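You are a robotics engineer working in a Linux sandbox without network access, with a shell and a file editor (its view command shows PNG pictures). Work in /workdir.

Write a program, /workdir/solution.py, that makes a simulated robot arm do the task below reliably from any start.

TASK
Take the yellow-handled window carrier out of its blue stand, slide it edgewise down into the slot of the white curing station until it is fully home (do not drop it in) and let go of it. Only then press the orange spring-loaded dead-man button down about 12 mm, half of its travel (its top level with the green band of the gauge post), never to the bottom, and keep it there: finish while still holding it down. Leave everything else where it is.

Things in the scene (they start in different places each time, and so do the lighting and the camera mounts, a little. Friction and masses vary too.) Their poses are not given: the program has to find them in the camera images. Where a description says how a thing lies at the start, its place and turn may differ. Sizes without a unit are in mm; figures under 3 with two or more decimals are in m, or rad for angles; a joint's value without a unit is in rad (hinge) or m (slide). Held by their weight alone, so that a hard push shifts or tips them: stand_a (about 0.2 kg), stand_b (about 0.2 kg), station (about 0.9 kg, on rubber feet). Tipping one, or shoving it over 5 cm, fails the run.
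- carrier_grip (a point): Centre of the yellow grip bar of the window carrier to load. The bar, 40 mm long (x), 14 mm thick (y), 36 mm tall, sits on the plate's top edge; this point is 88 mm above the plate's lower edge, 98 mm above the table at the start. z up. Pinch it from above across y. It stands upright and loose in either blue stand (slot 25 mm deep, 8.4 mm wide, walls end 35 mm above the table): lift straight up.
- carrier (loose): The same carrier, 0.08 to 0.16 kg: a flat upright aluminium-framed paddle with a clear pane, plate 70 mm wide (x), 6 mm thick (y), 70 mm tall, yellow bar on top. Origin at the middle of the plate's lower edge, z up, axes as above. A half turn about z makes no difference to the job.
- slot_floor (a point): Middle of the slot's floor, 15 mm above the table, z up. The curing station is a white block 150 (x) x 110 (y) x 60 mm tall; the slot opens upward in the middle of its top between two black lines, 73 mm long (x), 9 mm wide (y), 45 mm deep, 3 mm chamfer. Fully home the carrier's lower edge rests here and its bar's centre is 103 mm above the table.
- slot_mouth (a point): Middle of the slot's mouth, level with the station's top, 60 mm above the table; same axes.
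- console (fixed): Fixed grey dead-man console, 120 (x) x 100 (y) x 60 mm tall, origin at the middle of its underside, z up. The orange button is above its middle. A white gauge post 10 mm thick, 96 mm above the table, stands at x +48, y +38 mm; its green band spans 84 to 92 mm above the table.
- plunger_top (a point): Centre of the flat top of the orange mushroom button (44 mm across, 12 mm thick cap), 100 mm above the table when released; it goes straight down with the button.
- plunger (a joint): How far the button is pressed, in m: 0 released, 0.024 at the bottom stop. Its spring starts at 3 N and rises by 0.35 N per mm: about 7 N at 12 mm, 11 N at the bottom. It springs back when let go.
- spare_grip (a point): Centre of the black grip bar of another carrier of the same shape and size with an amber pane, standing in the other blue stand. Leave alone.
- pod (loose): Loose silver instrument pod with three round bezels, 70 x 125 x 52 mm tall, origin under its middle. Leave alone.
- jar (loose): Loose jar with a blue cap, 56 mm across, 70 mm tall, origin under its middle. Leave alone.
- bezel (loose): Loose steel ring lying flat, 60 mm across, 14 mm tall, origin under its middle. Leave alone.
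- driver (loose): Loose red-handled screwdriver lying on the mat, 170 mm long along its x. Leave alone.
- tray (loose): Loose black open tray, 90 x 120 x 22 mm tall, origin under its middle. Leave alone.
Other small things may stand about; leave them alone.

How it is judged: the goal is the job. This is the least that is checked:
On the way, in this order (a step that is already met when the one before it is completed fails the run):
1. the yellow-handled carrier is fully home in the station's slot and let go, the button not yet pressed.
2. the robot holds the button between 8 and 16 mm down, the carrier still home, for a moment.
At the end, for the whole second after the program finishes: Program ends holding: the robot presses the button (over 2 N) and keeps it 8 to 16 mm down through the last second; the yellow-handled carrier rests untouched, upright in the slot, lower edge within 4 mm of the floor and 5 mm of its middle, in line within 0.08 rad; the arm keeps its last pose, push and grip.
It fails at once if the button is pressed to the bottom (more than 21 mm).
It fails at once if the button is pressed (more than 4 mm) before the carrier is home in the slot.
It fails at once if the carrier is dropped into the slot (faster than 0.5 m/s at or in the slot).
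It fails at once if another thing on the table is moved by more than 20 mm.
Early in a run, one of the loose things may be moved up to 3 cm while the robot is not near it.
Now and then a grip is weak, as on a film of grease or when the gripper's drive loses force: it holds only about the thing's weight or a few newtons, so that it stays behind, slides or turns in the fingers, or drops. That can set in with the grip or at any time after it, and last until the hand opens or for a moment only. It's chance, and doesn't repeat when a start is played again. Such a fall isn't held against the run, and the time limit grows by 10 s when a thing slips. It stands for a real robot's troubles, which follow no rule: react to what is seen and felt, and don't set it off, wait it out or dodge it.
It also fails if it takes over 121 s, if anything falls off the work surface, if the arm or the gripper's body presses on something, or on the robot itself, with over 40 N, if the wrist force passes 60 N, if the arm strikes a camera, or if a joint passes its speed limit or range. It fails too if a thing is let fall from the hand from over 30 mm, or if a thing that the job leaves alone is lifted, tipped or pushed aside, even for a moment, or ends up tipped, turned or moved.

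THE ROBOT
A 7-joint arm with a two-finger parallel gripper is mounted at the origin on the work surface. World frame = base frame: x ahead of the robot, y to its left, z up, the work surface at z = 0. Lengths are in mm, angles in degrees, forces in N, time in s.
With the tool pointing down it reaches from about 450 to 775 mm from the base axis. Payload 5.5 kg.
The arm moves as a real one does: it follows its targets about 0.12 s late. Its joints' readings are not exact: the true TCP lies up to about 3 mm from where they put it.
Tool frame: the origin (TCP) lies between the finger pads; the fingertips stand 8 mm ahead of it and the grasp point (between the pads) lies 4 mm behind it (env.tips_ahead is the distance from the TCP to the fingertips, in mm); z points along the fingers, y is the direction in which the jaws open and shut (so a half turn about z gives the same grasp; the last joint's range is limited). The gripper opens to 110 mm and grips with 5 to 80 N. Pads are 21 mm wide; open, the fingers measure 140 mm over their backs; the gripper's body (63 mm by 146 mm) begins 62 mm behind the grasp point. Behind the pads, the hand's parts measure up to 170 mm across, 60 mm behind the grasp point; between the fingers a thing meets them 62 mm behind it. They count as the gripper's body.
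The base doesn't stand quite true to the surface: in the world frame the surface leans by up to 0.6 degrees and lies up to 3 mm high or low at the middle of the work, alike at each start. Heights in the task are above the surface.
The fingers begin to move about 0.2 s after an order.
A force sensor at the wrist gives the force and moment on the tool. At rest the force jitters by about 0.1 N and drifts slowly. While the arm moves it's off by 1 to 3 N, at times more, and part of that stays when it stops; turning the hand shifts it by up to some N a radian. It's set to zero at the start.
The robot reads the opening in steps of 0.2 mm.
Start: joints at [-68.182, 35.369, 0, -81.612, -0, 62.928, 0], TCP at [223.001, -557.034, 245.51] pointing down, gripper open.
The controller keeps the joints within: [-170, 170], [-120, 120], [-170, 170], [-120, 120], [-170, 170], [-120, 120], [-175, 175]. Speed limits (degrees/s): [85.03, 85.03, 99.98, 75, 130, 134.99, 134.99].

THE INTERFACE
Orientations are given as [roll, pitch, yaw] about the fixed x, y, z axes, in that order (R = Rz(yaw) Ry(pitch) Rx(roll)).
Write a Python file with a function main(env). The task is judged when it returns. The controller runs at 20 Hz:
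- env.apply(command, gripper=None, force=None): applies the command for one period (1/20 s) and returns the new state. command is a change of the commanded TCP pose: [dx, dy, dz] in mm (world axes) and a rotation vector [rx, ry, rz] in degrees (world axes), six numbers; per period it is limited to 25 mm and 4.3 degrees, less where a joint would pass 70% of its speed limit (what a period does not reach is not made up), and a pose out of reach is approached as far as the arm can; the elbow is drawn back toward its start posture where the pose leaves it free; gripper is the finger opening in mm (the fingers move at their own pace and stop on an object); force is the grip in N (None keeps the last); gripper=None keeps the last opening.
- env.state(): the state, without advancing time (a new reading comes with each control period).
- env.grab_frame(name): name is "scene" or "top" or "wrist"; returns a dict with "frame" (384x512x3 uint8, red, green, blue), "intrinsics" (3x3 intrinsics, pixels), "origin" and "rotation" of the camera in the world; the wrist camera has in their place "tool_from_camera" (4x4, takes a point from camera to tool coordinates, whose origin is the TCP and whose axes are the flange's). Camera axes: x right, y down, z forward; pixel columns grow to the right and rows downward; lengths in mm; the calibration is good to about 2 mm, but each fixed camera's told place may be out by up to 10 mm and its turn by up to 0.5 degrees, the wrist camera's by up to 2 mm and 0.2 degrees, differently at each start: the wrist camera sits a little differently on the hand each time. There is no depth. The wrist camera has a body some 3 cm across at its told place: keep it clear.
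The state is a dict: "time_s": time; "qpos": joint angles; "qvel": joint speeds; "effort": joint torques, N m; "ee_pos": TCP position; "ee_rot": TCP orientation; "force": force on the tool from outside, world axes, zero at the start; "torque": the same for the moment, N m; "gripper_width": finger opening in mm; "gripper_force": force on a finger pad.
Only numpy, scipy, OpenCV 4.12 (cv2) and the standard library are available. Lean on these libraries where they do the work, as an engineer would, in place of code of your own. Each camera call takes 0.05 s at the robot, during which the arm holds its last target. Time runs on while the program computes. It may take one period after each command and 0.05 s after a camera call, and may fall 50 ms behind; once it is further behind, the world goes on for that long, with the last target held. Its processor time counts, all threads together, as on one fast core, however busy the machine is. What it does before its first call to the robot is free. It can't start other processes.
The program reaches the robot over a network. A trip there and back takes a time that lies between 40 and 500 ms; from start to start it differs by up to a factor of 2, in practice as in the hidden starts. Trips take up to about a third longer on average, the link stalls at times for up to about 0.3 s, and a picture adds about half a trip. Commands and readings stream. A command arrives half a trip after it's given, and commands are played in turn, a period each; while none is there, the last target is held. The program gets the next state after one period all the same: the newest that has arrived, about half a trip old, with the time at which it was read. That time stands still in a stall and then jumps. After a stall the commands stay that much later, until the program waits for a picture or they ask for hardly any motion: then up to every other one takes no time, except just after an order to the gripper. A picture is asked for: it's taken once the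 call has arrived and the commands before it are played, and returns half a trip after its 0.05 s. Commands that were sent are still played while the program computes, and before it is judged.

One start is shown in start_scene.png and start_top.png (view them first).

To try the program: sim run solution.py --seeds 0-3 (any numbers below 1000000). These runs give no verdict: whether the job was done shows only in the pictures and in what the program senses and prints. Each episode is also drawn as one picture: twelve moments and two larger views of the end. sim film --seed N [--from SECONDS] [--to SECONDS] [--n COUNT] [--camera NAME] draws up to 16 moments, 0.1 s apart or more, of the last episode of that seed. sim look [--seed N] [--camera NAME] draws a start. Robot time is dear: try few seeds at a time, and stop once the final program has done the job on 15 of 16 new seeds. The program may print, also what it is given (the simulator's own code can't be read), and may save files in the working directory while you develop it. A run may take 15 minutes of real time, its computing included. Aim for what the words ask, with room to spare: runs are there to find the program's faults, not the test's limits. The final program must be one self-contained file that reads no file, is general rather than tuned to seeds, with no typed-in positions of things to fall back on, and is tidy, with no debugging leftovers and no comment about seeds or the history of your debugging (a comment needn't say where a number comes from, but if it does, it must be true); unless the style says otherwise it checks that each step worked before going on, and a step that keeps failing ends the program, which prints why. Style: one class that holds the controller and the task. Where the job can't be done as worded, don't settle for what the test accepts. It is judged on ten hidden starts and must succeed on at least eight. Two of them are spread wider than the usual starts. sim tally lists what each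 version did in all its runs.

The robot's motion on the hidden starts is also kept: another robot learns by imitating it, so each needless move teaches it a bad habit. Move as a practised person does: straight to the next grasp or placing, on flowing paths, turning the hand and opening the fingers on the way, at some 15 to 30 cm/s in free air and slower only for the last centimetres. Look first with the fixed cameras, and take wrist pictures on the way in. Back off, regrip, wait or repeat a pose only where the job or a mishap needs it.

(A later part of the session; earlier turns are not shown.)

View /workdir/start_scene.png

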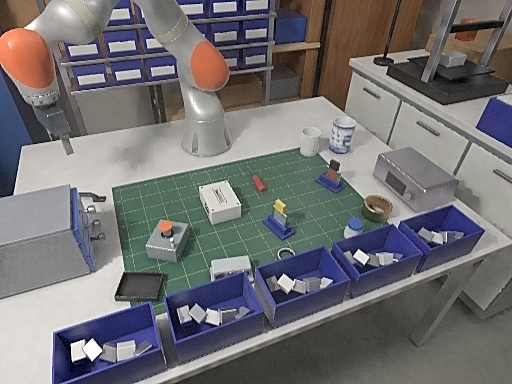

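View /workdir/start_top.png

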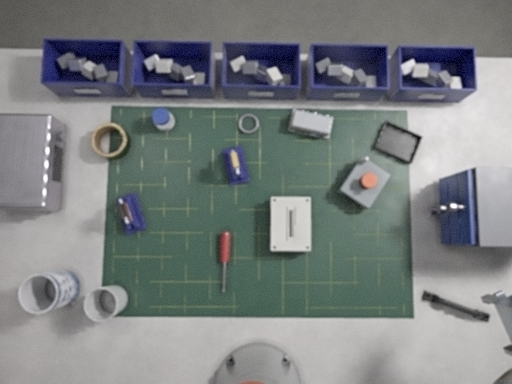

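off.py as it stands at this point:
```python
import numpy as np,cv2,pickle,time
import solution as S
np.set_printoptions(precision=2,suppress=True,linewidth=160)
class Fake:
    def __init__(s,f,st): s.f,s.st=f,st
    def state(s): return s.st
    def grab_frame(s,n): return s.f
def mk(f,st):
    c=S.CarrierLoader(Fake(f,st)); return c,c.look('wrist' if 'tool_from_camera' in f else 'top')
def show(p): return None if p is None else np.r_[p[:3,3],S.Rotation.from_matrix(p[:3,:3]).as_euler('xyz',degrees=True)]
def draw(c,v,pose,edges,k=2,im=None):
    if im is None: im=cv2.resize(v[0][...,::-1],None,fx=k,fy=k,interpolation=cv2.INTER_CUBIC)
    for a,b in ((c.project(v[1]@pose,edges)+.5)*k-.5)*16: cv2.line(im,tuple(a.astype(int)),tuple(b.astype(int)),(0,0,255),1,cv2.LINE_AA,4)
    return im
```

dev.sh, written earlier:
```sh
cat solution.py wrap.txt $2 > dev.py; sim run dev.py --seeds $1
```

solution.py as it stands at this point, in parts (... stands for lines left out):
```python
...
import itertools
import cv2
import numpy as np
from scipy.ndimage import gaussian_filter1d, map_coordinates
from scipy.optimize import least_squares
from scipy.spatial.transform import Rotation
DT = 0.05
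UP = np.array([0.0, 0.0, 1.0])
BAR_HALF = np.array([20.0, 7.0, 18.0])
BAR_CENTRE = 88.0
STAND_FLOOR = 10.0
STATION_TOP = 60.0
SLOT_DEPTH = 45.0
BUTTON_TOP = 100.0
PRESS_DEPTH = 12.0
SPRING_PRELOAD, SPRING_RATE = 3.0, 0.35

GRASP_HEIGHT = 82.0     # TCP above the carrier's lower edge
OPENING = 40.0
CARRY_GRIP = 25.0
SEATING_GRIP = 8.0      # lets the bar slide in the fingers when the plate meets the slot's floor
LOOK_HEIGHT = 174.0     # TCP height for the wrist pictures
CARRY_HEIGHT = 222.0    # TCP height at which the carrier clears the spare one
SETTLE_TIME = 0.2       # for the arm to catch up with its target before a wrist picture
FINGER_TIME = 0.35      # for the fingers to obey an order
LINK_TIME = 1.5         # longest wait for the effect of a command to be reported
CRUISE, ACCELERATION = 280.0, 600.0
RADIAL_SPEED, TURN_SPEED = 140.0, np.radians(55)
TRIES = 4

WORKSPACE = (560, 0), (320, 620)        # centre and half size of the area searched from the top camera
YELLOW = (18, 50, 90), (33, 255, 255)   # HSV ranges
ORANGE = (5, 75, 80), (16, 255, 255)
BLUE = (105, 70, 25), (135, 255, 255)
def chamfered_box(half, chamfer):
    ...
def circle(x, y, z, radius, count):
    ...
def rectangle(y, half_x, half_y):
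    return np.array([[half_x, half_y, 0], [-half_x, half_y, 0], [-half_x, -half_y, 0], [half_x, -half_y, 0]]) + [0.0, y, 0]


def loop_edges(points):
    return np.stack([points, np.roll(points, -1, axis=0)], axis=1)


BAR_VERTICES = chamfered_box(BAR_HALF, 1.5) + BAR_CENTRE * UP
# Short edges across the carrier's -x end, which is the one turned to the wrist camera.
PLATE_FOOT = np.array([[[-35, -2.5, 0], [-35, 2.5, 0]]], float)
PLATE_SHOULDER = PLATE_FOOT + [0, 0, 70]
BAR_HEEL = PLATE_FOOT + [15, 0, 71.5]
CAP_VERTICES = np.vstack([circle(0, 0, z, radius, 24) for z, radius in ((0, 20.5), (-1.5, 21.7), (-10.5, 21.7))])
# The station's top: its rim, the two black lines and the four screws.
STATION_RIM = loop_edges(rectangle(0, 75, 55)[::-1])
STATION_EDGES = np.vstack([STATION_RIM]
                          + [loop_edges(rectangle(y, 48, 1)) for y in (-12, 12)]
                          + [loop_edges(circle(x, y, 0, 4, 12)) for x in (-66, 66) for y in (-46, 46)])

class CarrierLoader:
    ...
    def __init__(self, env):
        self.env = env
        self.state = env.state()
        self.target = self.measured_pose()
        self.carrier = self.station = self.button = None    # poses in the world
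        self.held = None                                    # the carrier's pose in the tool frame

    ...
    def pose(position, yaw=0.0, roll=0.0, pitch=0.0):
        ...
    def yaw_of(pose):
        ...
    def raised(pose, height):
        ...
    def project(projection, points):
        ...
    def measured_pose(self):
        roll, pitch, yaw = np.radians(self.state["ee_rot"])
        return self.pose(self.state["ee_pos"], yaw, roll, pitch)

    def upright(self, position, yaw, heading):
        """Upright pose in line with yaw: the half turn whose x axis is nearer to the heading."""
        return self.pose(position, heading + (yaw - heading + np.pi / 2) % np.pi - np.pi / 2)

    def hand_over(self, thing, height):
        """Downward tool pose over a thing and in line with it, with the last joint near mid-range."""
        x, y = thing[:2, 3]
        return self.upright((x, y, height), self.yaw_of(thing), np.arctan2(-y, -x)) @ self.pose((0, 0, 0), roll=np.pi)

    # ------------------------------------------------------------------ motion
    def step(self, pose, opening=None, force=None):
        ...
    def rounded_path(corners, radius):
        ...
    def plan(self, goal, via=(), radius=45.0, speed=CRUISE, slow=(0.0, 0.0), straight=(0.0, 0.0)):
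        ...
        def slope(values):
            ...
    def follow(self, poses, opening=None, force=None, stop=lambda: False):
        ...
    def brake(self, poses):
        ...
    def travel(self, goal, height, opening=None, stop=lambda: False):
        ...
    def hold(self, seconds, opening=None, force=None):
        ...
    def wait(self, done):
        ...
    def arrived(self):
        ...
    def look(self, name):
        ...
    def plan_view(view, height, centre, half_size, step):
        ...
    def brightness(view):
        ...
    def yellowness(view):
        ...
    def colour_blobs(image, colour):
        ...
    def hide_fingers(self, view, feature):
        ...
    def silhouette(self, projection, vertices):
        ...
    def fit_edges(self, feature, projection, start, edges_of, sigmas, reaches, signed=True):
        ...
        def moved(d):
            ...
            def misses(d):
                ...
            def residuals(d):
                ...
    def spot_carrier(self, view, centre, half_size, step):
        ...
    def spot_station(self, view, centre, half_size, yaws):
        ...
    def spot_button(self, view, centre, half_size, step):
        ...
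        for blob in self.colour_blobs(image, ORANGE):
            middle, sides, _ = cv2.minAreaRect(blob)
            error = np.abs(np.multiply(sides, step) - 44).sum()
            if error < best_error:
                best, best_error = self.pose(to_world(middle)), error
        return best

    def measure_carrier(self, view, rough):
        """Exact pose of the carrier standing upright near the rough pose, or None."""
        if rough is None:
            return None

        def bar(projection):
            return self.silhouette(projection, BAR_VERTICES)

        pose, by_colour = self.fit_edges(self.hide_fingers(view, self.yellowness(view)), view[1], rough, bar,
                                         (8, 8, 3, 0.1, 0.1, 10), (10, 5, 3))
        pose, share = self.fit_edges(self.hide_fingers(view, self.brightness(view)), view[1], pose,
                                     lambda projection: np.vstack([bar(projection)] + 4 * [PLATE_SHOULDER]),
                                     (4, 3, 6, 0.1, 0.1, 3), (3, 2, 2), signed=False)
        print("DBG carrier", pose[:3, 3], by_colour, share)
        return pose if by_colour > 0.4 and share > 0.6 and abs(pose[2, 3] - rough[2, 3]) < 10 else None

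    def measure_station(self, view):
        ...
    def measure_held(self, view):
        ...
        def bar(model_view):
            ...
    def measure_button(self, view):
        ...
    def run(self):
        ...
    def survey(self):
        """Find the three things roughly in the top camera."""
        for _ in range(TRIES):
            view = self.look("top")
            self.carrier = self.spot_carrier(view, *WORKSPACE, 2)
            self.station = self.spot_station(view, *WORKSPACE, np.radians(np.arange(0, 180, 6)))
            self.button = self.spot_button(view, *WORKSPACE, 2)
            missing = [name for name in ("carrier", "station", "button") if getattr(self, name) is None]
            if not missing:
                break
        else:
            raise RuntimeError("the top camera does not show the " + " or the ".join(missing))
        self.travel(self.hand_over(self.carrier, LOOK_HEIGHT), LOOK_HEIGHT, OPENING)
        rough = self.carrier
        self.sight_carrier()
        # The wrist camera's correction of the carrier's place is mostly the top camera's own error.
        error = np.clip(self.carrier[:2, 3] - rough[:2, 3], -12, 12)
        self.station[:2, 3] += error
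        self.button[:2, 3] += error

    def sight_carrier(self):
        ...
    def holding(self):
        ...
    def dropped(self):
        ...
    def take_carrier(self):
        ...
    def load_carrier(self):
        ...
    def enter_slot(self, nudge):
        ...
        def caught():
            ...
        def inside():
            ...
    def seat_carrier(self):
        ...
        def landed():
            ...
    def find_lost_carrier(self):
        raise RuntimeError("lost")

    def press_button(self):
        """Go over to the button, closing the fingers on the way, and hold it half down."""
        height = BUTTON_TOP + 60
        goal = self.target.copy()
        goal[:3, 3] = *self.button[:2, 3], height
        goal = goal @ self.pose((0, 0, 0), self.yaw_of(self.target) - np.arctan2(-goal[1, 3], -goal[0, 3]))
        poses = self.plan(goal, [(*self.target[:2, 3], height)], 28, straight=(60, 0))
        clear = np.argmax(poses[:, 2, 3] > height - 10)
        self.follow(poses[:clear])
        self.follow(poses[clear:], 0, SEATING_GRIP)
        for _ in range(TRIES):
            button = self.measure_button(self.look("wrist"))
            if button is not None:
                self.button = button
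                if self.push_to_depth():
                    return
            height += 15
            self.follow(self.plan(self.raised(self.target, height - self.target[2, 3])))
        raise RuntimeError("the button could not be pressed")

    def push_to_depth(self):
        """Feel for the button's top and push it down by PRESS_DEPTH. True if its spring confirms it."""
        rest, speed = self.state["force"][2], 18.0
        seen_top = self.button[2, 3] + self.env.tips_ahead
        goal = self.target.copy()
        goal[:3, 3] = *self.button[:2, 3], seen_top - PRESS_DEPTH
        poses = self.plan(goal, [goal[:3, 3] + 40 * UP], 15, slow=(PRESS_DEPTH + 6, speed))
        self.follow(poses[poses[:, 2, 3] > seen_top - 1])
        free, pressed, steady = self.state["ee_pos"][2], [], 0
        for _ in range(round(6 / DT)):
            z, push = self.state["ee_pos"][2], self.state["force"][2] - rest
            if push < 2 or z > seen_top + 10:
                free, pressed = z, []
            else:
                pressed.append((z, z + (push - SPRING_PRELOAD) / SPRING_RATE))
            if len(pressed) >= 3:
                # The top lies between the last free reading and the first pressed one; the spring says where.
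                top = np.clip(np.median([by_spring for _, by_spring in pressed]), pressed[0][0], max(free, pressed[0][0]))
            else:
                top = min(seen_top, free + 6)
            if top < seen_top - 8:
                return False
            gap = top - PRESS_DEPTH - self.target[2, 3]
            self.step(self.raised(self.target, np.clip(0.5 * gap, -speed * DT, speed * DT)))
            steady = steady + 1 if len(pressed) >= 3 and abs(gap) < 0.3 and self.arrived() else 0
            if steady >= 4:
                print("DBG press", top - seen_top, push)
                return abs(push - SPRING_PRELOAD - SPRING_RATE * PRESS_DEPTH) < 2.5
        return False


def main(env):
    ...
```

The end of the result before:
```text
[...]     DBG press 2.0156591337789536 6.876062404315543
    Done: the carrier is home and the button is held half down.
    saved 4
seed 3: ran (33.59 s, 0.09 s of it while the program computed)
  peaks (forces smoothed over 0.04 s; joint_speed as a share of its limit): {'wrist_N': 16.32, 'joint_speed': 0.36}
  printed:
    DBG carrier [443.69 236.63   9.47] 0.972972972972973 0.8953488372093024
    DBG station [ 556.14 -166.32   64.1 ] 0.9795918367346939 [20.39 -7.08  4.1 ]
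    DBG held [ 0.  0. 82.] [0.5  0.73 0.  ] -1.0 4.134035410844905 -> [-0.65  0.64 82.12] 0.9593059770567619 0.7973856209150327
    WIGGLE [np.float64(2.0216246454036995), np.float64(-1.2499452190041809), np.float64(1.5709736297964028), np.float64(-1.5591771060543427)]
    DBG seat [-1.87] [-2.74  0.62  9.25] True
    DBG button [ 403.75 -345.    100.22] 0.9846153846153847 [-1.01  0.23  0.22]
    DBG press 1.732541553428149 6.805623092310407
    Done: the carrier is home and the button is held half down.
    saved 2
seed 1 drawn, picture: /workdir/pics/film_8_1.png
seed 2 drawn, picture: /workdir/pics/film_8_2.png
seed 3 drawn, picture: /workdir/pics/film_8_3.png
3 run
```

```bash
cd /workdir; cat > t6.py <<'E'
from off import *
Fake.apply=lambda s,*a: s.st
for ch in (1.5,2,2.5):
  S.BAR_VERTICES=S.chamfered_box(S.BAR_HALF,ch)+88*S.UP; print(ch)
  for i in (2,3,4):
    pics,log=pickle.load(open(f'data/r{i}.pkl','rb'))
    c,v=mk(*pics[1][:2]); q=c.measure_carrier(v,c.spot_carrier(v,v[2][:2,3],(90,90),1))
E
python3 t6.py
```

View /workdir/pics/film_8_3.png

```text
1.5
DBG carrier [443.69 236.63   9.47] 0.972972972972973 0.8953488372093024
DBG carrier [574.91 242.72  10.18] 1.0 0.9655172413793104
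DBG carrier [446.85 276.67   8.67] 0.7297297297297297 0.9302325581395349
2
DBG carrier [444.   236.57  10.58] 1.0 0.9058823529411765
DBG carrier [575.09 242.82  10.77] 0.9864864864864865 0.9534883720930233
DBG carrier [447.22 276.77   9.81] 0.726027397260274 0.9647058823529412
2.5
DBG carrier [444.23 236.53  11.42] 0.9444444444444444 0.9529411764705882
DBG carrier [575.33 243.04  12.  ] 0.9452054794520548 0.9069767441860465
DBG carrier [447.57 276.89  10.86] 0.7361111111111112 0.9166666666666666
```

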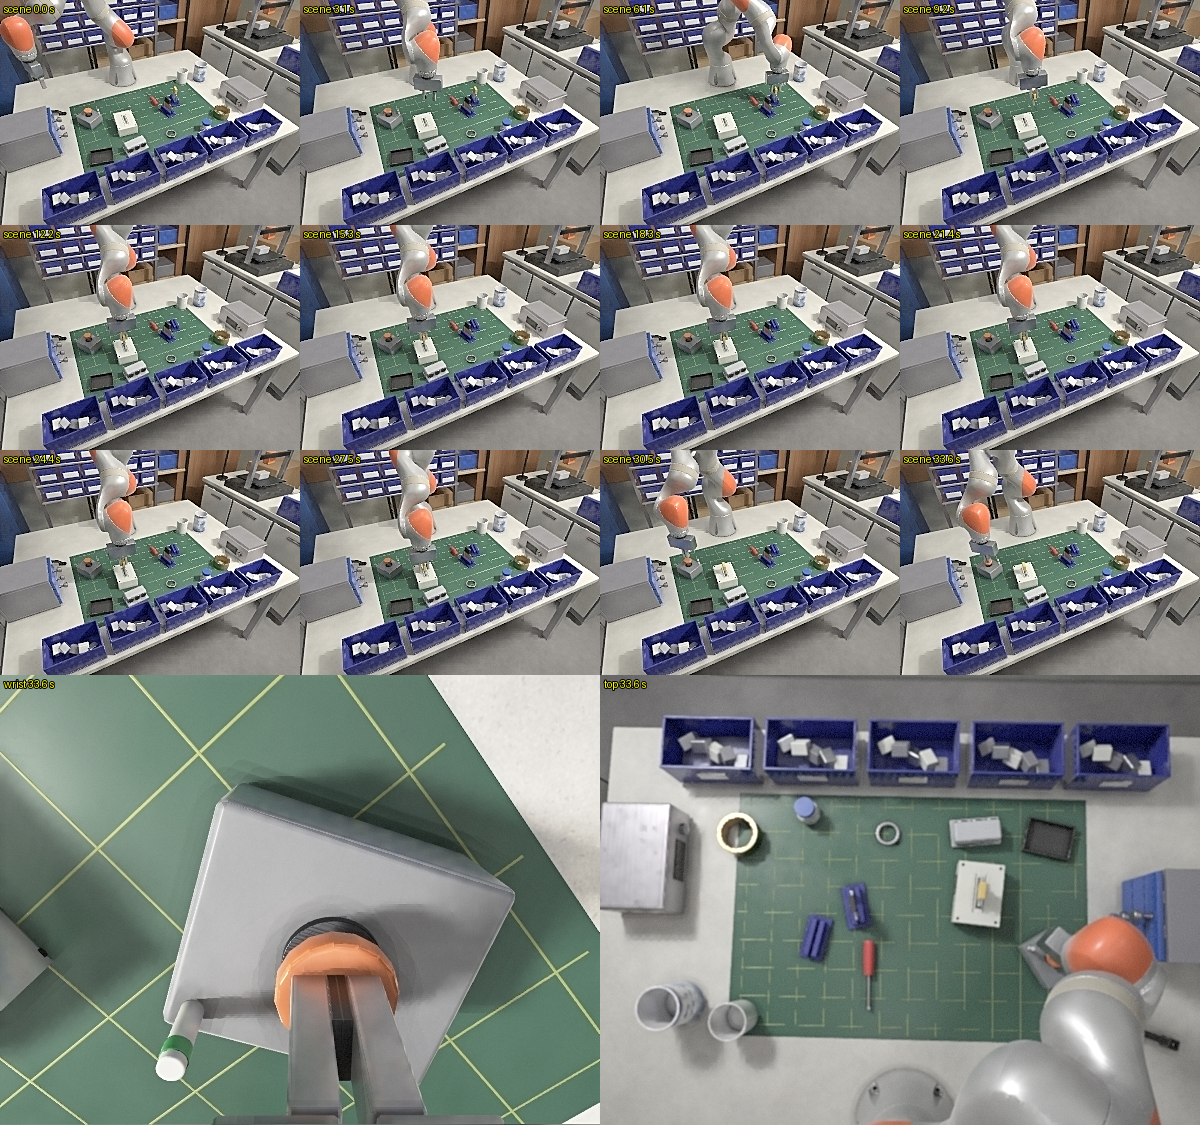

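```bash
cd /workdir; rm pics/look_*; for s in $(seq 100 139); do sim look --seed $s --camera top >/dev/null; done; ls pics | head -60 | tr '\n' ' '
cat > t7.py <<'E'
from off import *
import glob
d=pickle.load(open('data/s0.pkl','rb')); st=pickle.load(open('data/p0.pkl','rb'))[1][0][1]
S.BAR_VERTICES
ims=[]
for n in sorted(glob.glob('pics/look_*'),key=lambda n:int(n[10:-4])):
    f=dict(d['top']); f['frame']=cv2.imread(n)[...,::-1].copy(); c,v=mk(f,st)
    r=[c.spot_carrier(v,*S.WORKSPACE,2),c.spot_station(v,*S.WORKSPACE,np.radians(np.arange(0,180,6))),c.spot_button(v,*S.WORKSPACE,2)]
    print(n[5:],[None if p is None else show(p)[[0,1,5]].round().tolist() for p in r])
    im=f['frame'][...,::-1].copy()
    for p,h in zip(r,(88,0,0)):
        if p is not None: cv2.circle(im,tuple(c.project(v[1],p[:3,3]+h*S.UP).astype(int)),14,(0,0,255),1)
    ims.append(im[90:330,90:490])
cv2.imwrite('m.png',np.vstack([np.hstack(ims[i:i+5]) for i in range(0,40,5)]))
a=cv2.resize(d['top']['frame'][140:280,380:512,::-1],None,fx=5,fy=5,interpolation=cv2.INTER_CUBIC)
b=cv2.resize(d['scene']['frame'][165:305,0:132,::-1],None,fx=5,fy=5,interpolation=cv2.INTER_CUBIC)
cv2.imwrite('m2.png',np.hstack([a,b]))
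E
python3 t7.py
```

View /workdir/m.png

View /workdir/m2.png

```text
film_2_1.png film_3_2.png film_5_1.png film_5_2.png film_8_1.png film_8_2.png film_8_3.png look_10.png look_11.png look_12.png look_13.png look_14.png look_15.png look_16.png look_17.png look_18.png look_19.png look_20.png look_21.png look_22.png look_23.png look_24.png look_25.png look_26.png look_27.png look_28.png look_29.png look_30.png look_31.png look_32.png look_33.png look_34.png look_35.png look_36.png look_37.png look_38.png look_39.png look_40.png look_41.png look_42.png look_43.png look_44.png look_45.png look_46.png look_47.png look_48.png look_49.png look_10.png [[580.0, 157.0, 171.0], [540.0, -68.0, 18.0], [475.0, -273.0, 0.0]]
look_11.png [[540.0, 323.0, -174.0], [543.0, -101.0, 0.0], [496.0, -380.0, 0.0]]
look_12.png [[521.0, 111.0, -180.0], [561.0, -149.0, 18.0], [410.0, -365.0, 0.0]]
look_13.png [[477.0, 368.0, -150.0], [609.0, -44.0, 168.0], [409.0, -308.0, 0.0]]
look_14.png [[647.0, 259.0, 173.0], [600.0, -29.0, 0.0], [521.0, -193.0, 0.0]]
look_15.png [[533.0, 25.0, 162.0], [627.0, -215.0, 6.0], [455.0, -267.0, 0.0]]
look_16.png [[514.0, 358.0, -144.0], [438.0, 10.0, 168.0], [499.0, -364.0, 0.0]]
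look_17.png [[545.0, 70.0, -161.0], [564.0, -176.0, 174.0], [607.0, -367.0, 0.0]]
look_18.png [[468.0, 202.0, -170.0], [435.0, -185.0, 162.0], [488.0, -415.0, 0.0]]
look_19.png [[617.0, 371.0, 163.0], [561.0, 34.0, 0.0], [523.0, -246.0, 0.0]]
look_20.png [[545.0, 422.0, -176.0], [555.0, -83.0, 12.0], [538.0, -239.0, 0.0]]
look_21.png [[569.0, 249.0, -158.0], [510.0, -26.0, 6.0], [496.0, -287.0, 0.0]]
look_22.png [[497.0, 120.0, 170.0], [645.0, -56.0, 168.0], [449.0, -347.0, 0.0]]
look_23.png [[559.0, 352.0, -155.0], [576.0, -137.0, 6.0], [587.0, -392.0, 0.0]]
look_24.png [[516.0, 252.0, 164.0], [531.0, -71.0, 0.0], [535.0, -243.0, 0.0]]
look_25.png [[591.0, 404.0, -179.0], [711.0, -56.0, 168.0], [412.0, -327.0, 0.0]]
look_26.png [[480.0, 45.0, 168.0], [627.0, -122.0, 12.0], [517.0, -325.0, 0.0]]
look_27.png [[674.0, -18.0, 150.0], [426.0, -50.0, 12.0], [550.0, -412.0, 0.0]]
look_28.png [[454.0, 375.0, -179.0], [576.0, -122.0, 18.0], [480.0, -374.0, 0.0]]
look_29.png [[510.0, 211.0, 162.0], [525.0, -185.0, 0.0], [361.0, -274.0, 0.0]]
look_30.png [[560.0, 49.0, -157.0], [465.0, -95.0, 168.0], [494.0, -255.0, 0.0]]
look_31.png [[598.0, 151.0, -170.0], [468.0, -11.0, 6.0], [509.0, -394.0, 0.0]]
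look_32.png [[512.0, 114.0, -171.0], [639.0, -131.0, 6.0], [525.0, -314.0, 0.0]]
look_33.png [[497.0, 247.0, 175.0], [504.0, -89.0, 168.0], [456.0, -273.0, 0.0]]
look_34.png [[526.0, 388.0, 179.0], [552.0, -53.0, 18.0], [479.0, -296.0, 0.0]]
look_35.png [[659.0, 15.0, 177.0], [612.0, -167.0, 174.0], [427.0, -438.0, 0.0]]
look_36.png [[676.0, 198.0, -169.0], [675.0, -59.0, 174.0], [548.0, -255.0, 0.0]]
look_37.png [[486.0, -17.0, 176.0], [486.0, -161.0, 162.0], [586.0, -327.0, 0.0]]
look_38.png [[468.0, 366.0, -167.0], [558.0, -35.0, 18.0], [510.0, -397.0, 0.0]]
look_39.png [[656.0, 206.0, -174.0], [627.0, -104.0, 174.0], [505.0, -417.0, 0.0]]
look_40.png [[470.0, 273.0, -178.0], [432.0, -68.0, 162.0], [412.0, -308.0, 0.0]]
look_41.png [[549.0, 101.0, 170.0], [522.0, -116.0, 168.0], [493.0, -413.0, 0.0]]
look_42.png [[428.0, 3.0, 165.0], [480.0, -128.0, 6.0], [472.0, -285.0, 0.0]]
look_43.png [[668.0, 176.0, -156.0], [570.0, -74.0, 12.0], [455.0, -408.0, 0.0]]
look_44.png [[456.0, 453.0, -132.0], [600.0, -23.0, 174.0], [418.0, -320.0, 0.0]]
look_45.png [[621.0, 230.0, -144.0], [519.0, -113.0, 0.0], [412.0, -278.0, 0.0]]
look_46.png [[518.0, -18.0, 160.0], [582.0, -182.0, 12.0], [381.0, -326.0, 0.0]]
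look_47.png [[678.0, 115.0, -179.0], [642.0, -14.0, 12.0], [567.0, -301.0, 0.0]]
look_48.png [[480.0, 50.0, -164.0], [639.0, 31.0, 0.0], [495.0, -359.0, 0.0]]
look_49.png [[535.0, 43.0, 167.0], [480.0, -140.0, 162.0], [532.0, -358.0, 0.0]]
```

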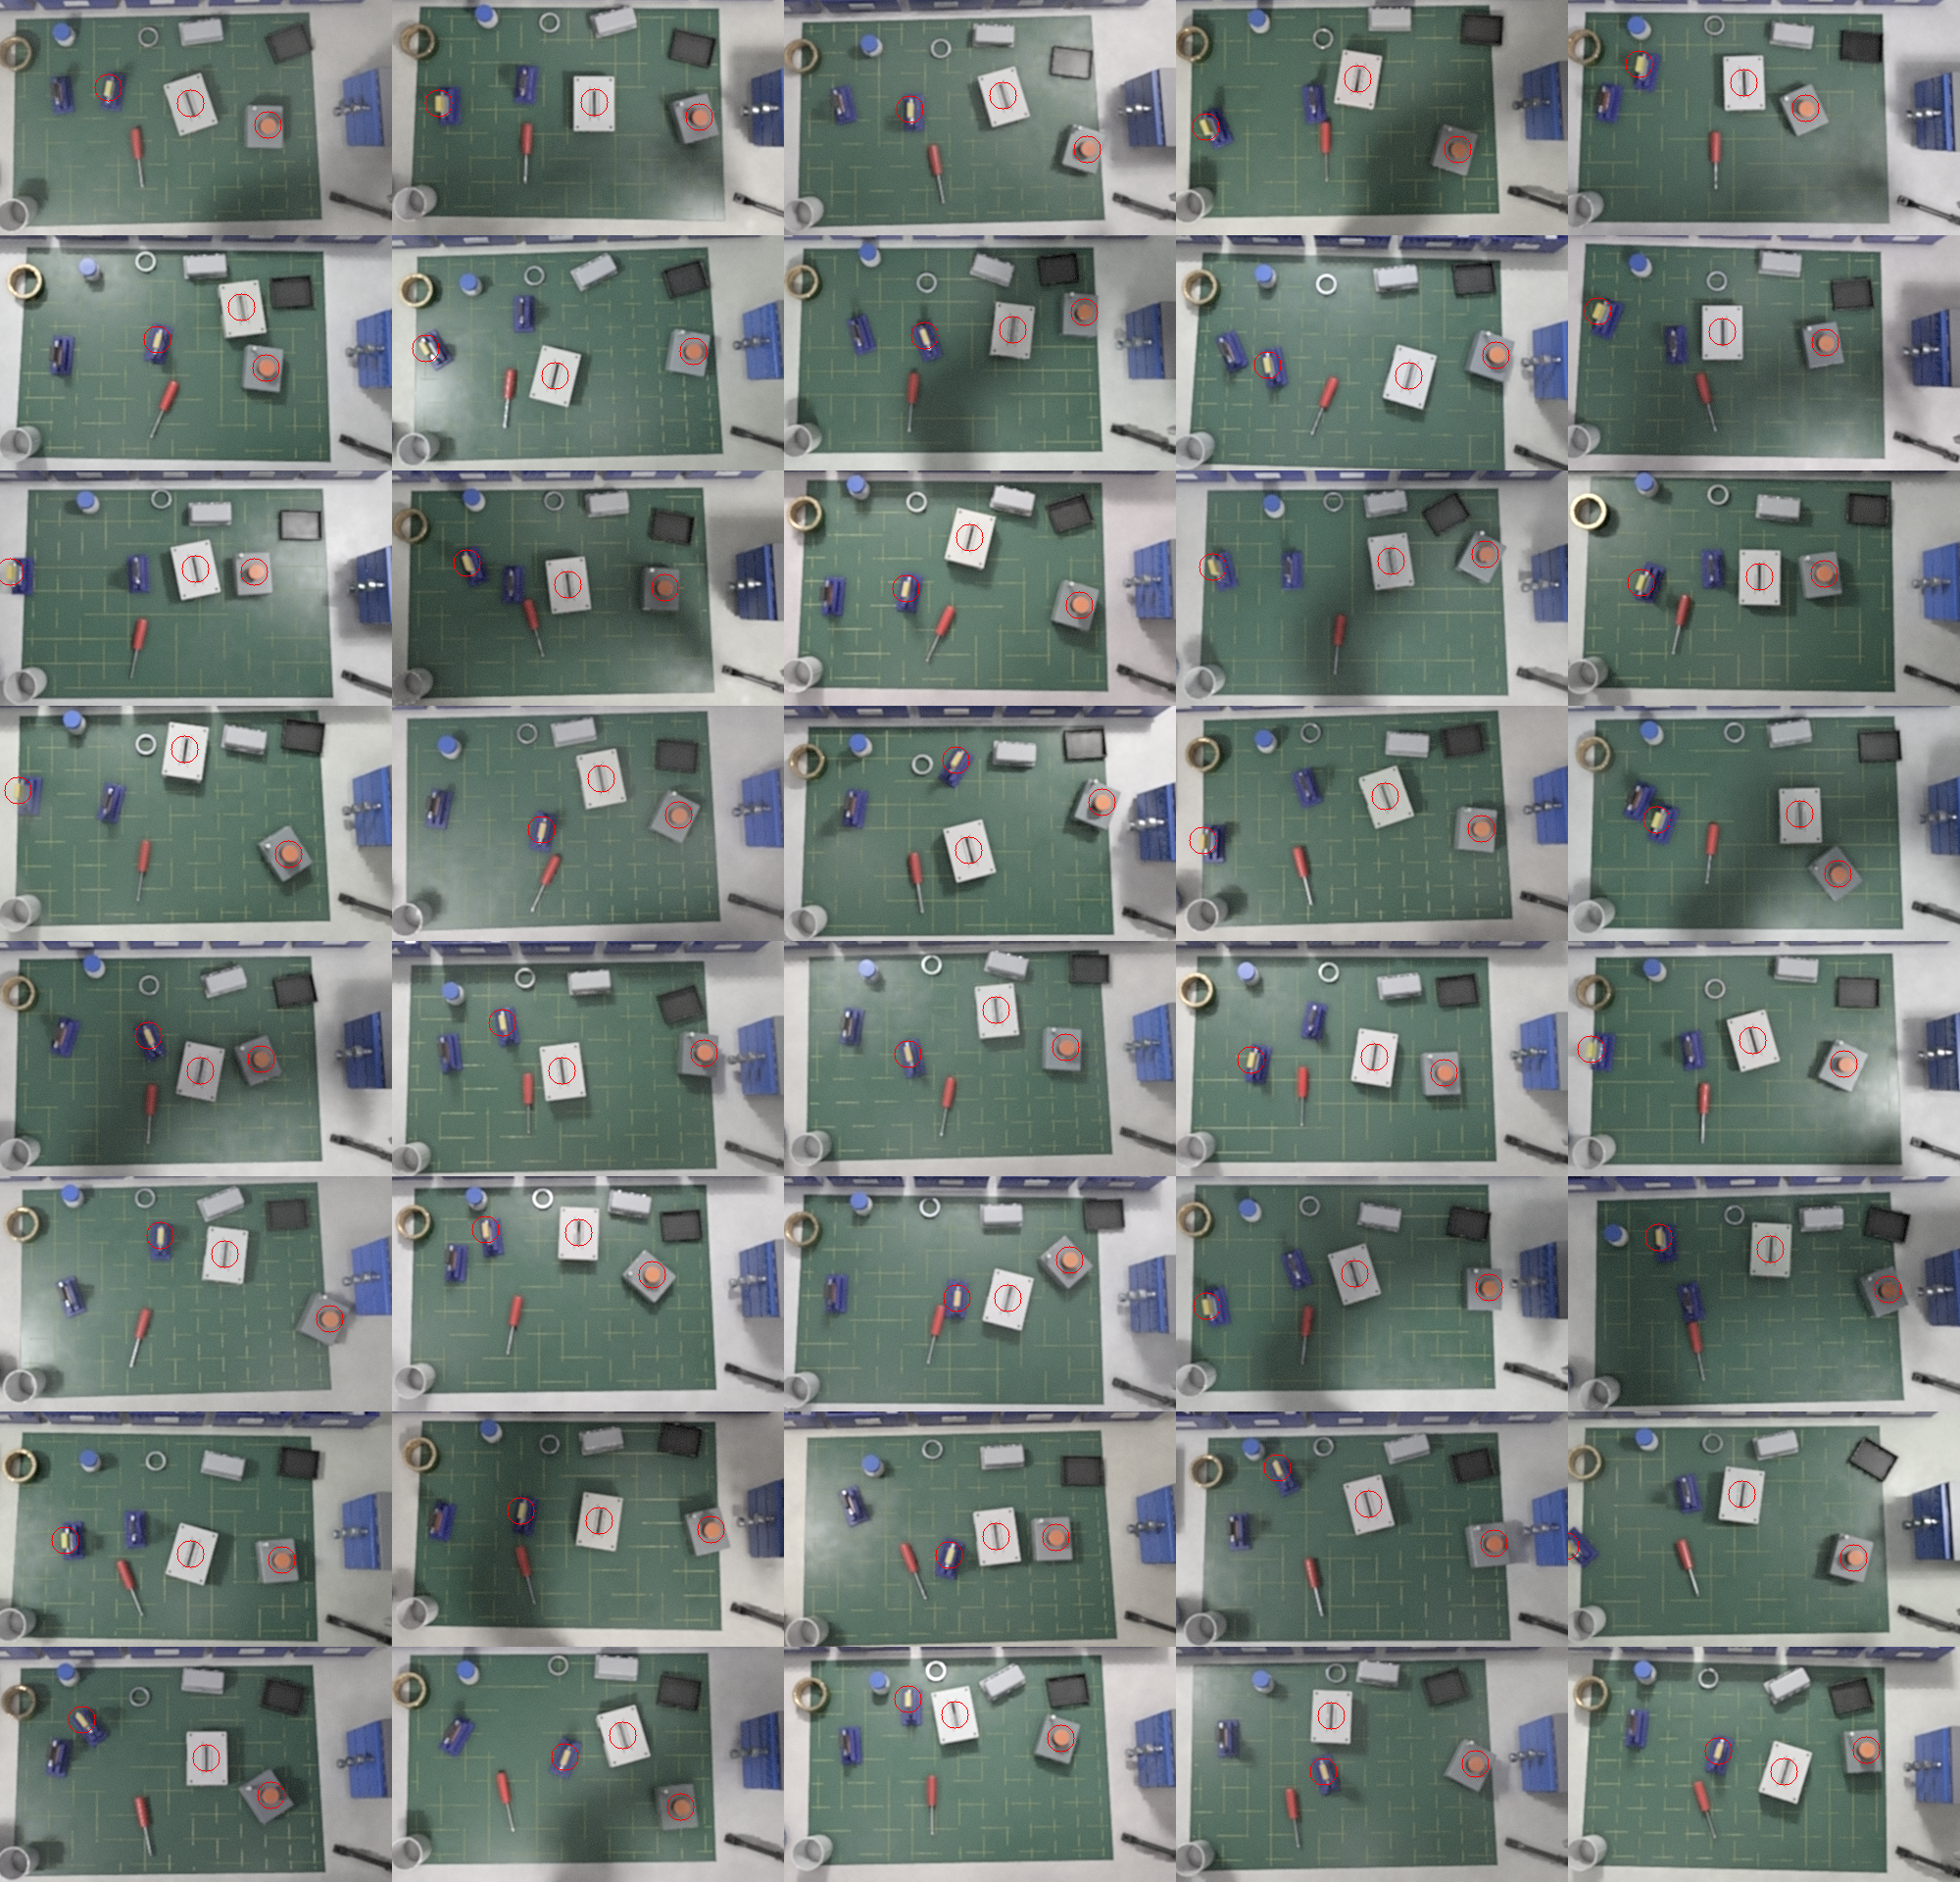

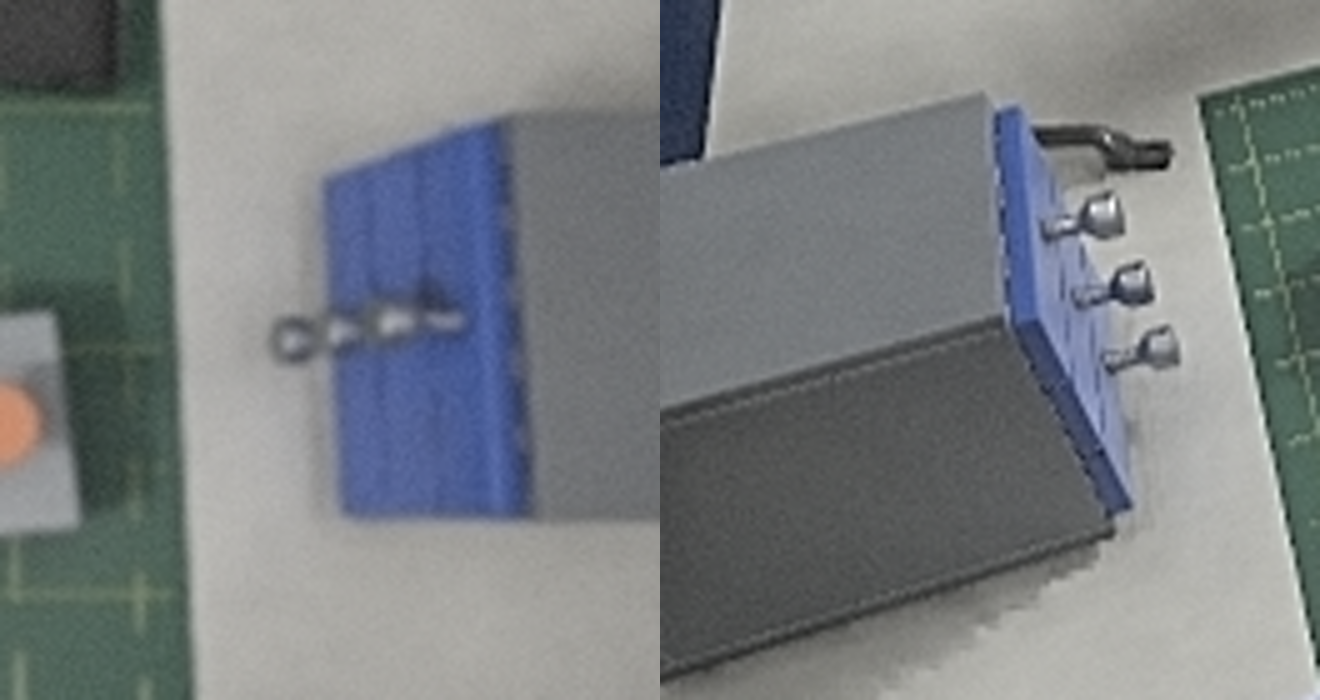

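```bash
cd /workdir; cat > t8.py <<'E'
from off import *
d=pickle.load(open('data/s0.pkl','rb')); st=pickle.load(open('data/p0.pkl','rb'))[1][0][1]
P=[mk(d[n],st)[1][1] for n in('top','scene')]
for a,b in (((385,320),(1110,214)),((485,120),(1022,105)),((325,180),(1128,505)),((490,515),(1022,105)),((485,120),(1035,318))):
    X=cv2.triangulatePoints(P[0],P[1],np.array([380+a[0]/5,140+a[1]/5]),np.array([(b[0]-660)/5,165+b[1]/5])); print((X[:3]/X[3]).ravel())
E
python3 t8.py
python3 - <<'E'
s=open('solution.py').read()
s=s.replace("chamfered_box(BAR_HALF, 1.5)","chamfered_box(BAR_HALF, 2.3)").replace("[15, 0, 71.5]","[15, 0, 72.3]")
s=s.replace("((0, 20.5), (-1.5, 21.7), (-10.5, 21.7))","((0, 20), (-1.5, 21.4), (-10.5, 21.4))")
s=s.replace('''    def measure_carrier(''','''    def spot_furniture(self, view, place):
        """Heading from a place to a cabinet or bin (large and blue) that the hand could brush, or None."""
        image, to_world = self.plan_view(view, 0, place, (300, 300), 3)
        mask = cv2.inRange(cv2.cvtColor(image, cv2.COLOR_RGB2HSV), *BLUE)
        mask = cv2.morphologyEx(mask, cv2.MORPH_OPEN, np.ones((3, 3), np.uint8))
        contours, _ = cv2.findContours(mask, cv2.RETR_EXTERNAL, cv2.CHAIN_APPROX_NONE)
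        offsets = [to_world(pixel)[:2] - place for contour in contours if cv2.contourArea(contour) > 1100
                   for pixel in contour[:, 0]]
        nearest = min(offsets, key=np.linalg.norm, default=(np.inf, 0))
        return np.arctan2(nearest[1], nearest[0]) if np.linalg.norm(nearest) < HAND_ROOM else None

    def measure_carrier(''')
s=s.replace("SETTLE_TIME = 0.2 ","HAND_ROOM = 155.0       # half the hand's width, plus room for handles that stick out of furniture\nSETTLE_TIME = 0.2 ")
s=s.replace('''        self.travel(self.hand_over(self.carrier, LOOK_HEIGHT), LOOK_HEIGHT, OPENING)
''','''        self.furniture_heading = self.spot_furniture(view, self.button[:2, 3])
        self.travel(self.hand_over(self.carrier, LOOK_HEIGHT), LOOK_HEIGHT, OPENING)
''')
s=s.replace('''        goal = goal @ self.pose((0, 0, 0), self.yaw_of(self.target) - np.arctan2(-goal[1, 3], -goal[0, 3]))
''','''        heading = self.yaw_of(self.target) if self.furniture_heading is None else self.furniture_heading
        goal = self.hand_down((*self.button[:2, 3], height), heading)
''').replace('''        goal = self.target.copy()
        goal[:3, 3] = *self.button[:2, 3], height
''','')
s=s.replace('''    def hand_over(''','''    def hand_down(self, position, heading):
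        """Downward tool pose with its x axis as near to the heading as the last joint allows."""
        inward = np.arctan2(-position[1], -position[0])
        twist = np.clip((heading - inward + np.pi) % (2 * np.pi) - np.pi, -MAX_TWIST, MAX_TWIST)
        return self.pose(position, inward + twist, np.pi)

    def hand_over(''')
s=s.replace("TRIES = 4","MAX_TWIST = np.radians(150)\nTRIES = 4")
s=s.replace('''        raise RuntimeError("lost")''','''        self.hold(1.0, OPENING); self.look("wrist"); self.look("scene"); self.look("top")
        raise RuntimeError("lost")''')
s=s.replace("        self.held = None  ","        self.furniture_heading = None\n        self.held = None  ")
open('solution.py','w').write(s)
E
sh dev.sh 108,121,129,133,115,134,117,136 | grep -v drawn
```

```text
[ 501.23 -487.49  179.67]
[ 574.8  -482.88  315.98]
[ 594.14 -527.49   34.49]
[ 405.31 -522.39  200.64]
[ 596.6  -529.45  204.68]
seed 108: ran (23.43 s, 0.17 s of it while the program computed)
  peaks (forces smoothed over 0.04 s; joint_speed as a share of its limit): {'wrist_N': 38.36, 'joint_speed': 0.62}
  printed:
    DBG carrier [471.46 218.74  11.08] 0.9315068493150684 0.9764705882352941
    DBG station [ 438.31 -181.65   61.75] 0.7904761904761904 [-15.08 -11.42   1.75]
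    DBG held [ 0.  0. 82.] [0.  1.2 0. ] 0.0 4.2682400941848755 -> [-0.02  1.23 82.29] 0.29354165632548096 0.7483443708609272
    DBG caught [-2.94  1.54 20.49] [0.11 0.33 0.01]
    The plate caught on the slot's mouth: measuring again.
    DBG station [ 435.79 -181.02   61.97] 0.804147465437788 [-2.53  0.63  0.22]
    DBG held [-0.02  1.23 82.29] [ 0.   -0.23 -3.  ] -9.0 4.426691827275285 -> [-12.76   1.18  78.65] 9.339847434133686 0.7828947368421053
    DBG caught [-3.12  1.44 17.87] [0.25 0.52 0.02]
    The plate caught on the slot's mouth: measuring again.
    DBG station [ 435.36 -180.97   61.93] 0.782312925170068 [-0.42  0.05 -0.04]
    DBG held [-12.76   1.18  78.65] [1. 0. 0.] -9.0 4.631243991743394 -> [-24.14   0.82  75.89] 18.194285548395246 0.8344370860927153
    DBG caught [-0.82  0.49  7.02] [-0.   -0.08 -0.  ]
    The plate caught on the slot's mouth: measuring again.
    DBG station [ 435.27 -180.86   62.02] 0.7777777777777778 [-0.09  0.12  0.09]
    DBG held [-24.14   0.82  75.89] [ 0.5   0.15 -1.  ] -7.0 4.6246282127166936 -> [-32.89   0.8   71.35] 24.905749315804698 0.8666666666666667
    DBG caught [-2.16  0.84 19.18] [ 0.26  0.8  -0.01]
    The plate caught on the slot's mouth: measuring again.
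    Stopped: the carrier does not go into the slot
    saved 8
seed 121: ran (16.35 s, 0.12 s of it while the program computed)
  peaks (forces smoothed over 0.04 s; joint_speed as a share of its limit): {'wrist_N': 16.63, 'joint_speed': 0.51}
  printed:
    DBG carrier [611.69 154.73  12.12] 0.9041095890410958 1.0
    DBG station [480.38   7.33  63.  ] 0.9106382978723404 [ 4.26 16.14  3.  ]
    DBG held [ 0.  0. 82.] [-0.5  -0.54  0.  ] -10.5 4.286920157250021 -> [-15.61  -0.49  80.62] 10.54156594010338 0.7564102564102564
    DBG seat [36.98] [ 1.06 -0.42  3.11] False
    Stopped: lost
    saved 6
seed 129: ran (15.75 s, 0.24 s of it while the program computed)
  peaks (forces smoothed over 0.04 s; joint_speed as a share of its limit): {'wrist_N': 2.53, 'joint_speed': 0.29}
  printed:
    DBG carrier [668.27 237.8   11.45] 0.6575342465753424 0.9186046511627907
    DBG station [ 597.84 -135.67   56.95] 0.09558823529411764 [-37.06 -58.59  -3.05]
    DBG held [ 0.  0. 82.] [0.5  1.39 0.  ] -0.5 4.029731397628784 -> [-0.39  1.55 82.26] 0.710177895602609 0.7814569536423841
    DBG station [ 597.19 -135.36   56.27] 0.11274509803921569 [-37.71 -58.28  -3.73]
    DBG held [ 0.  0. 82.] [0.5 1.4 0. ] -0.5 4.049134259223938 -> [-0.41  1.58 82.21] 0.7002756918657398 0.7615894039735099
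    DBG station [ 597.38 -134.92   56.86] 0.1100244498777506 [-37.52 -57.84  -3.14]
    DBG held [ 0.  0. 82.] [0.5  1.41 0.  ] -0.5 4.042435472011566 -> [-0.4   1.61 82.2 ] 0.6818363006040112 0.7814569536423841
    DBG station [ 597.62 -136.16   57.93] 0.09975669099756691 [-37.27 -59.08  -2.07]
    DBG held [ 0.  0. 82.] [0.5  1.44 0.  ] -0.5 4.041133766174316 -> [-0.4   1.59 82.21] 0.693258312735917 0.7682119205298014
    Stopped: the carrier does not go into the slot
    saved 5
seed 133: ran (21.69 s, 0.17 s of it while the program computed)
  peaks (forces smoothed over 0.04 s; joint_speed as a share of its limit): {'wrist_N': 15.12, 'joint_speed': 0.53}
  printed:
    DBG carrier [683.39 209.67  11.39] 0.821917808219178 0.8
    DBG station [588.57 -64.83  63.83] 0.9658119658119658 [  7.18 -17.49   3.83]
    DBG held [ 0.  0. 82.] [1.   0.86 0.  ] -1.0 3.8395074653264114 -> [-0.64  0.64 82.16] 1.2072682941649042 0.7919463087248322
    DBG seat [-1.88] [-2.82 -0.65  5.41] True
    DBG button [ 463.21 -387.84  101.33] 1.0 [ 3.81 -0.5   1.33]
    DBG press 1.0218921020988887 6.774800230150542
    Done: the carrier is home and the button is held half down.
    saved 7
seed 115: ran (24.43 s, 0.35 s of it while the program computed)
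  peaks (forces smoothed over 0.04 s; joint_speed as a share of its limit): {'wrist_N': 47.97, 'joint_speed': 0.66}
  printed:
    DBG carrier [568.21 413.43   9.2 ] 0.6712328767123288 0.9764705882352941
    DBG station [668.73 -62.91  62.25] 0.7818181818181819 [-11.47 -19.03   2.25]
    DBG held [ 0.  0. 82.] [0.5 0.8 0. ] -0.5 4.630353217124939 -> [-0.49  1.01 82.28] 0.6233098488564314 0.8079470198675497
    DBG caught [-1.43  0.23  9.96] [ 0.02  0.2  -0.  ]
    The plate caught on the slot's mouth: measuring again.
    DBG station [666.92 -62.69  62.3 ] 0.7940503432494279 [-1.81  0.23  0.05]
    DBG held [-0.49  1.01 82.28] [ 0.5 -0.2 -1. ] -6.5 4.513076937632479 -> [-9.2   0.88 80.84] 7.084993768751755 0.8157894736842105
    DBG caught [-2.25  0.44 14.05] [ 0.03  0.44 -0.  ]
    The plate caught on the slot's mouth: measuring again.
    DBG station [666.63 -62.66  62.18] 0.7981859410430839 [-0.3   0.02 -0.12]
    DBG held [-9.2   0.88 80.84] [ 0.5  -0.09  0.  ] -6.0 4.793453787308247 -> [-17.18   0.69  79.37] 13.187434347751989 0.8486842105263158
    DBG caught [ 0.77 -0.69 34.4 ] [0.1  1.2  0.01]
    The plate caught on the slot's mouth: measuring again.
    DBG station [666.31 -62.54  62.28] 0.8086560364464692 [-0.31  0.12  0.1 ]
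    DBG held [-17.18   0.69  79.37] [ 0.5 -0.1  0. ] 0.5 5.034630303382873 -> [-15.64   0.55  79.57] 12.459101427429696 0.8675496688741722
    DBG caught [ 2.23 -0.57 15.35] [-0.    0.25  0.  ]
    The plate caught on the slot's mouth: measuring again.
    Stopped: the carrier does not go into the slot
    saved 9
seed 134: ran (23.8 s, 0.12 s of it while the program computed)
  peaks (forces smoothed over 0.04 s; joint_speed as a share of its limit): {'wrist_N': 17.04, 'joint_speed': 0.34}
  printed:
    DBG carrier [447.69 459.4    8.68] 0.7916666666666666 0.9647058823529412
    DBG station [591.37   6.76  61.79] 0.9261744966442953 [ 2.7  26.76  1.79]
    DBG held [ 0.  0. 82.] [0.5  2.13 0.  ] -0.5 3.9768694686889647 -> [-0.53  2.12 82.24] 0.738185725030949 0.8013245033112583
    DBG seat [-0.31] [0.11 1.27 4.08] True
    DBG button [ 410.65 -329.14   99.95] 0.863013698630137 [ 2.97 -6.14 -0.05]
    DBG press 2.232306383092606 7.048361881038549
    Done: the carrier is home and the button is held half down.
    saved 10
seed 117: ran (24.25 s, 0.42 s of it while the program computed)
  peaks (forces smoothed over 0.04 s; joint_speed as a share of its limit): {'wrist_N': 36.17, 'joint_speed': 0.49}
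  printed:
    DBG carrier [684.07   0.95  10.68] 0.821917808219178 0.6941176470588235
    DBG station [436.04 -57.14  60.47] 0.7337962962962963 [ -0.01 -23.69   0.47]
    DBG held [ 0.  0. 82.] [0.   0.57 0.  ] 0.0 4.766839861869812 -> [-0.56  0.71 82.14] 0.6274425914147118 0.8344370860927153
    DBG caught [-4.59 -0.98 24.42] [-0.12  0.64  0.  ]
    The plate caught on the slot's mouth: measuring again.
    DBG station [435.04 -57.52  60.81] 0.8052516411378556 [-1.   -0.39  0.34]
    DBG held [-0.56  0.71 82.14] [ 1.   -0.12  0.  ] -7.5 4.530777031399461 -> [-10.49   0.5   81.36] 8.137203177005345 0.8675496688741722
    DBG caught [-0.93  0.01  4.74] [0.02 0.02 0.02]
    The plate caught on the slot's mouth: measuring again.
    DBG station [434.8  -57.73  60.8 ] 0.8503253796095445 [-0.23 -0.21 -0.02]
    DBG held [-10.49   0.5   81.36] [0.5 0.  0. ] -5.0 4.883935698529365 -> [-17.22   0.37  80.06] 13.303888613891125 0.8874172185430463
    DBG caught [-1.94 -0.59  8.91] [0.01 0.2  0.02]
    The plate caught on the slot's mouth: measuring again.
    DBG station [434.92 -57.79  60.84] 0.8077753779697624 [ 0.12 -0.06  0.05]
    DBG held [-17.22   0.37  80.06] [0.5  0.03 0.  ] -4.0 4.96385731689855 -> [-22.56   0.3   78.52] 17.33812415743314 0.8807947019867549
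    DBG caught [-2.67 -0.28 12.21] [-0.06  0.42  0.03]
    The plate caught on the slot's mouth: measuring again.
    Stopped: the carrier does not go into the slot
    saved 12
seed 136: ran (18.55 s, 0.15 s of it while the program computed)
  peaks (forces smoothed over 0.04 s; joint_speed as a share of its limit): {'wrist_N': 17.33, 'joint_speed': 0.52}
  printed:
    DBG carrier [495.11  -9.85  10.77] 0.6986301369863014 0.8941176470588236
    DBG station [ 545.12 -152.48   62.29] 0.9382151029748284 [-11.53  20.74   2.29]
    DBG held [ 0.  0. 82.] [0.5 2.5 0. ] -1.0 4.104140462839228 -> [-1.08  2.48 82.2 ] 1.0954071706386554 0.8543046357615894
    DBG seat [-0.37] [-1.95 -1.56 12.54] True
    DBG button [ 354.46 -324.93  100.03] 0.8813559322033898 [-4.19 -2.71  0.03]
    DBG press 1.7421809600236458 6.8067869115870545
    Done: the carrier is home and the button is held half down.
    saved 11
8 run
```

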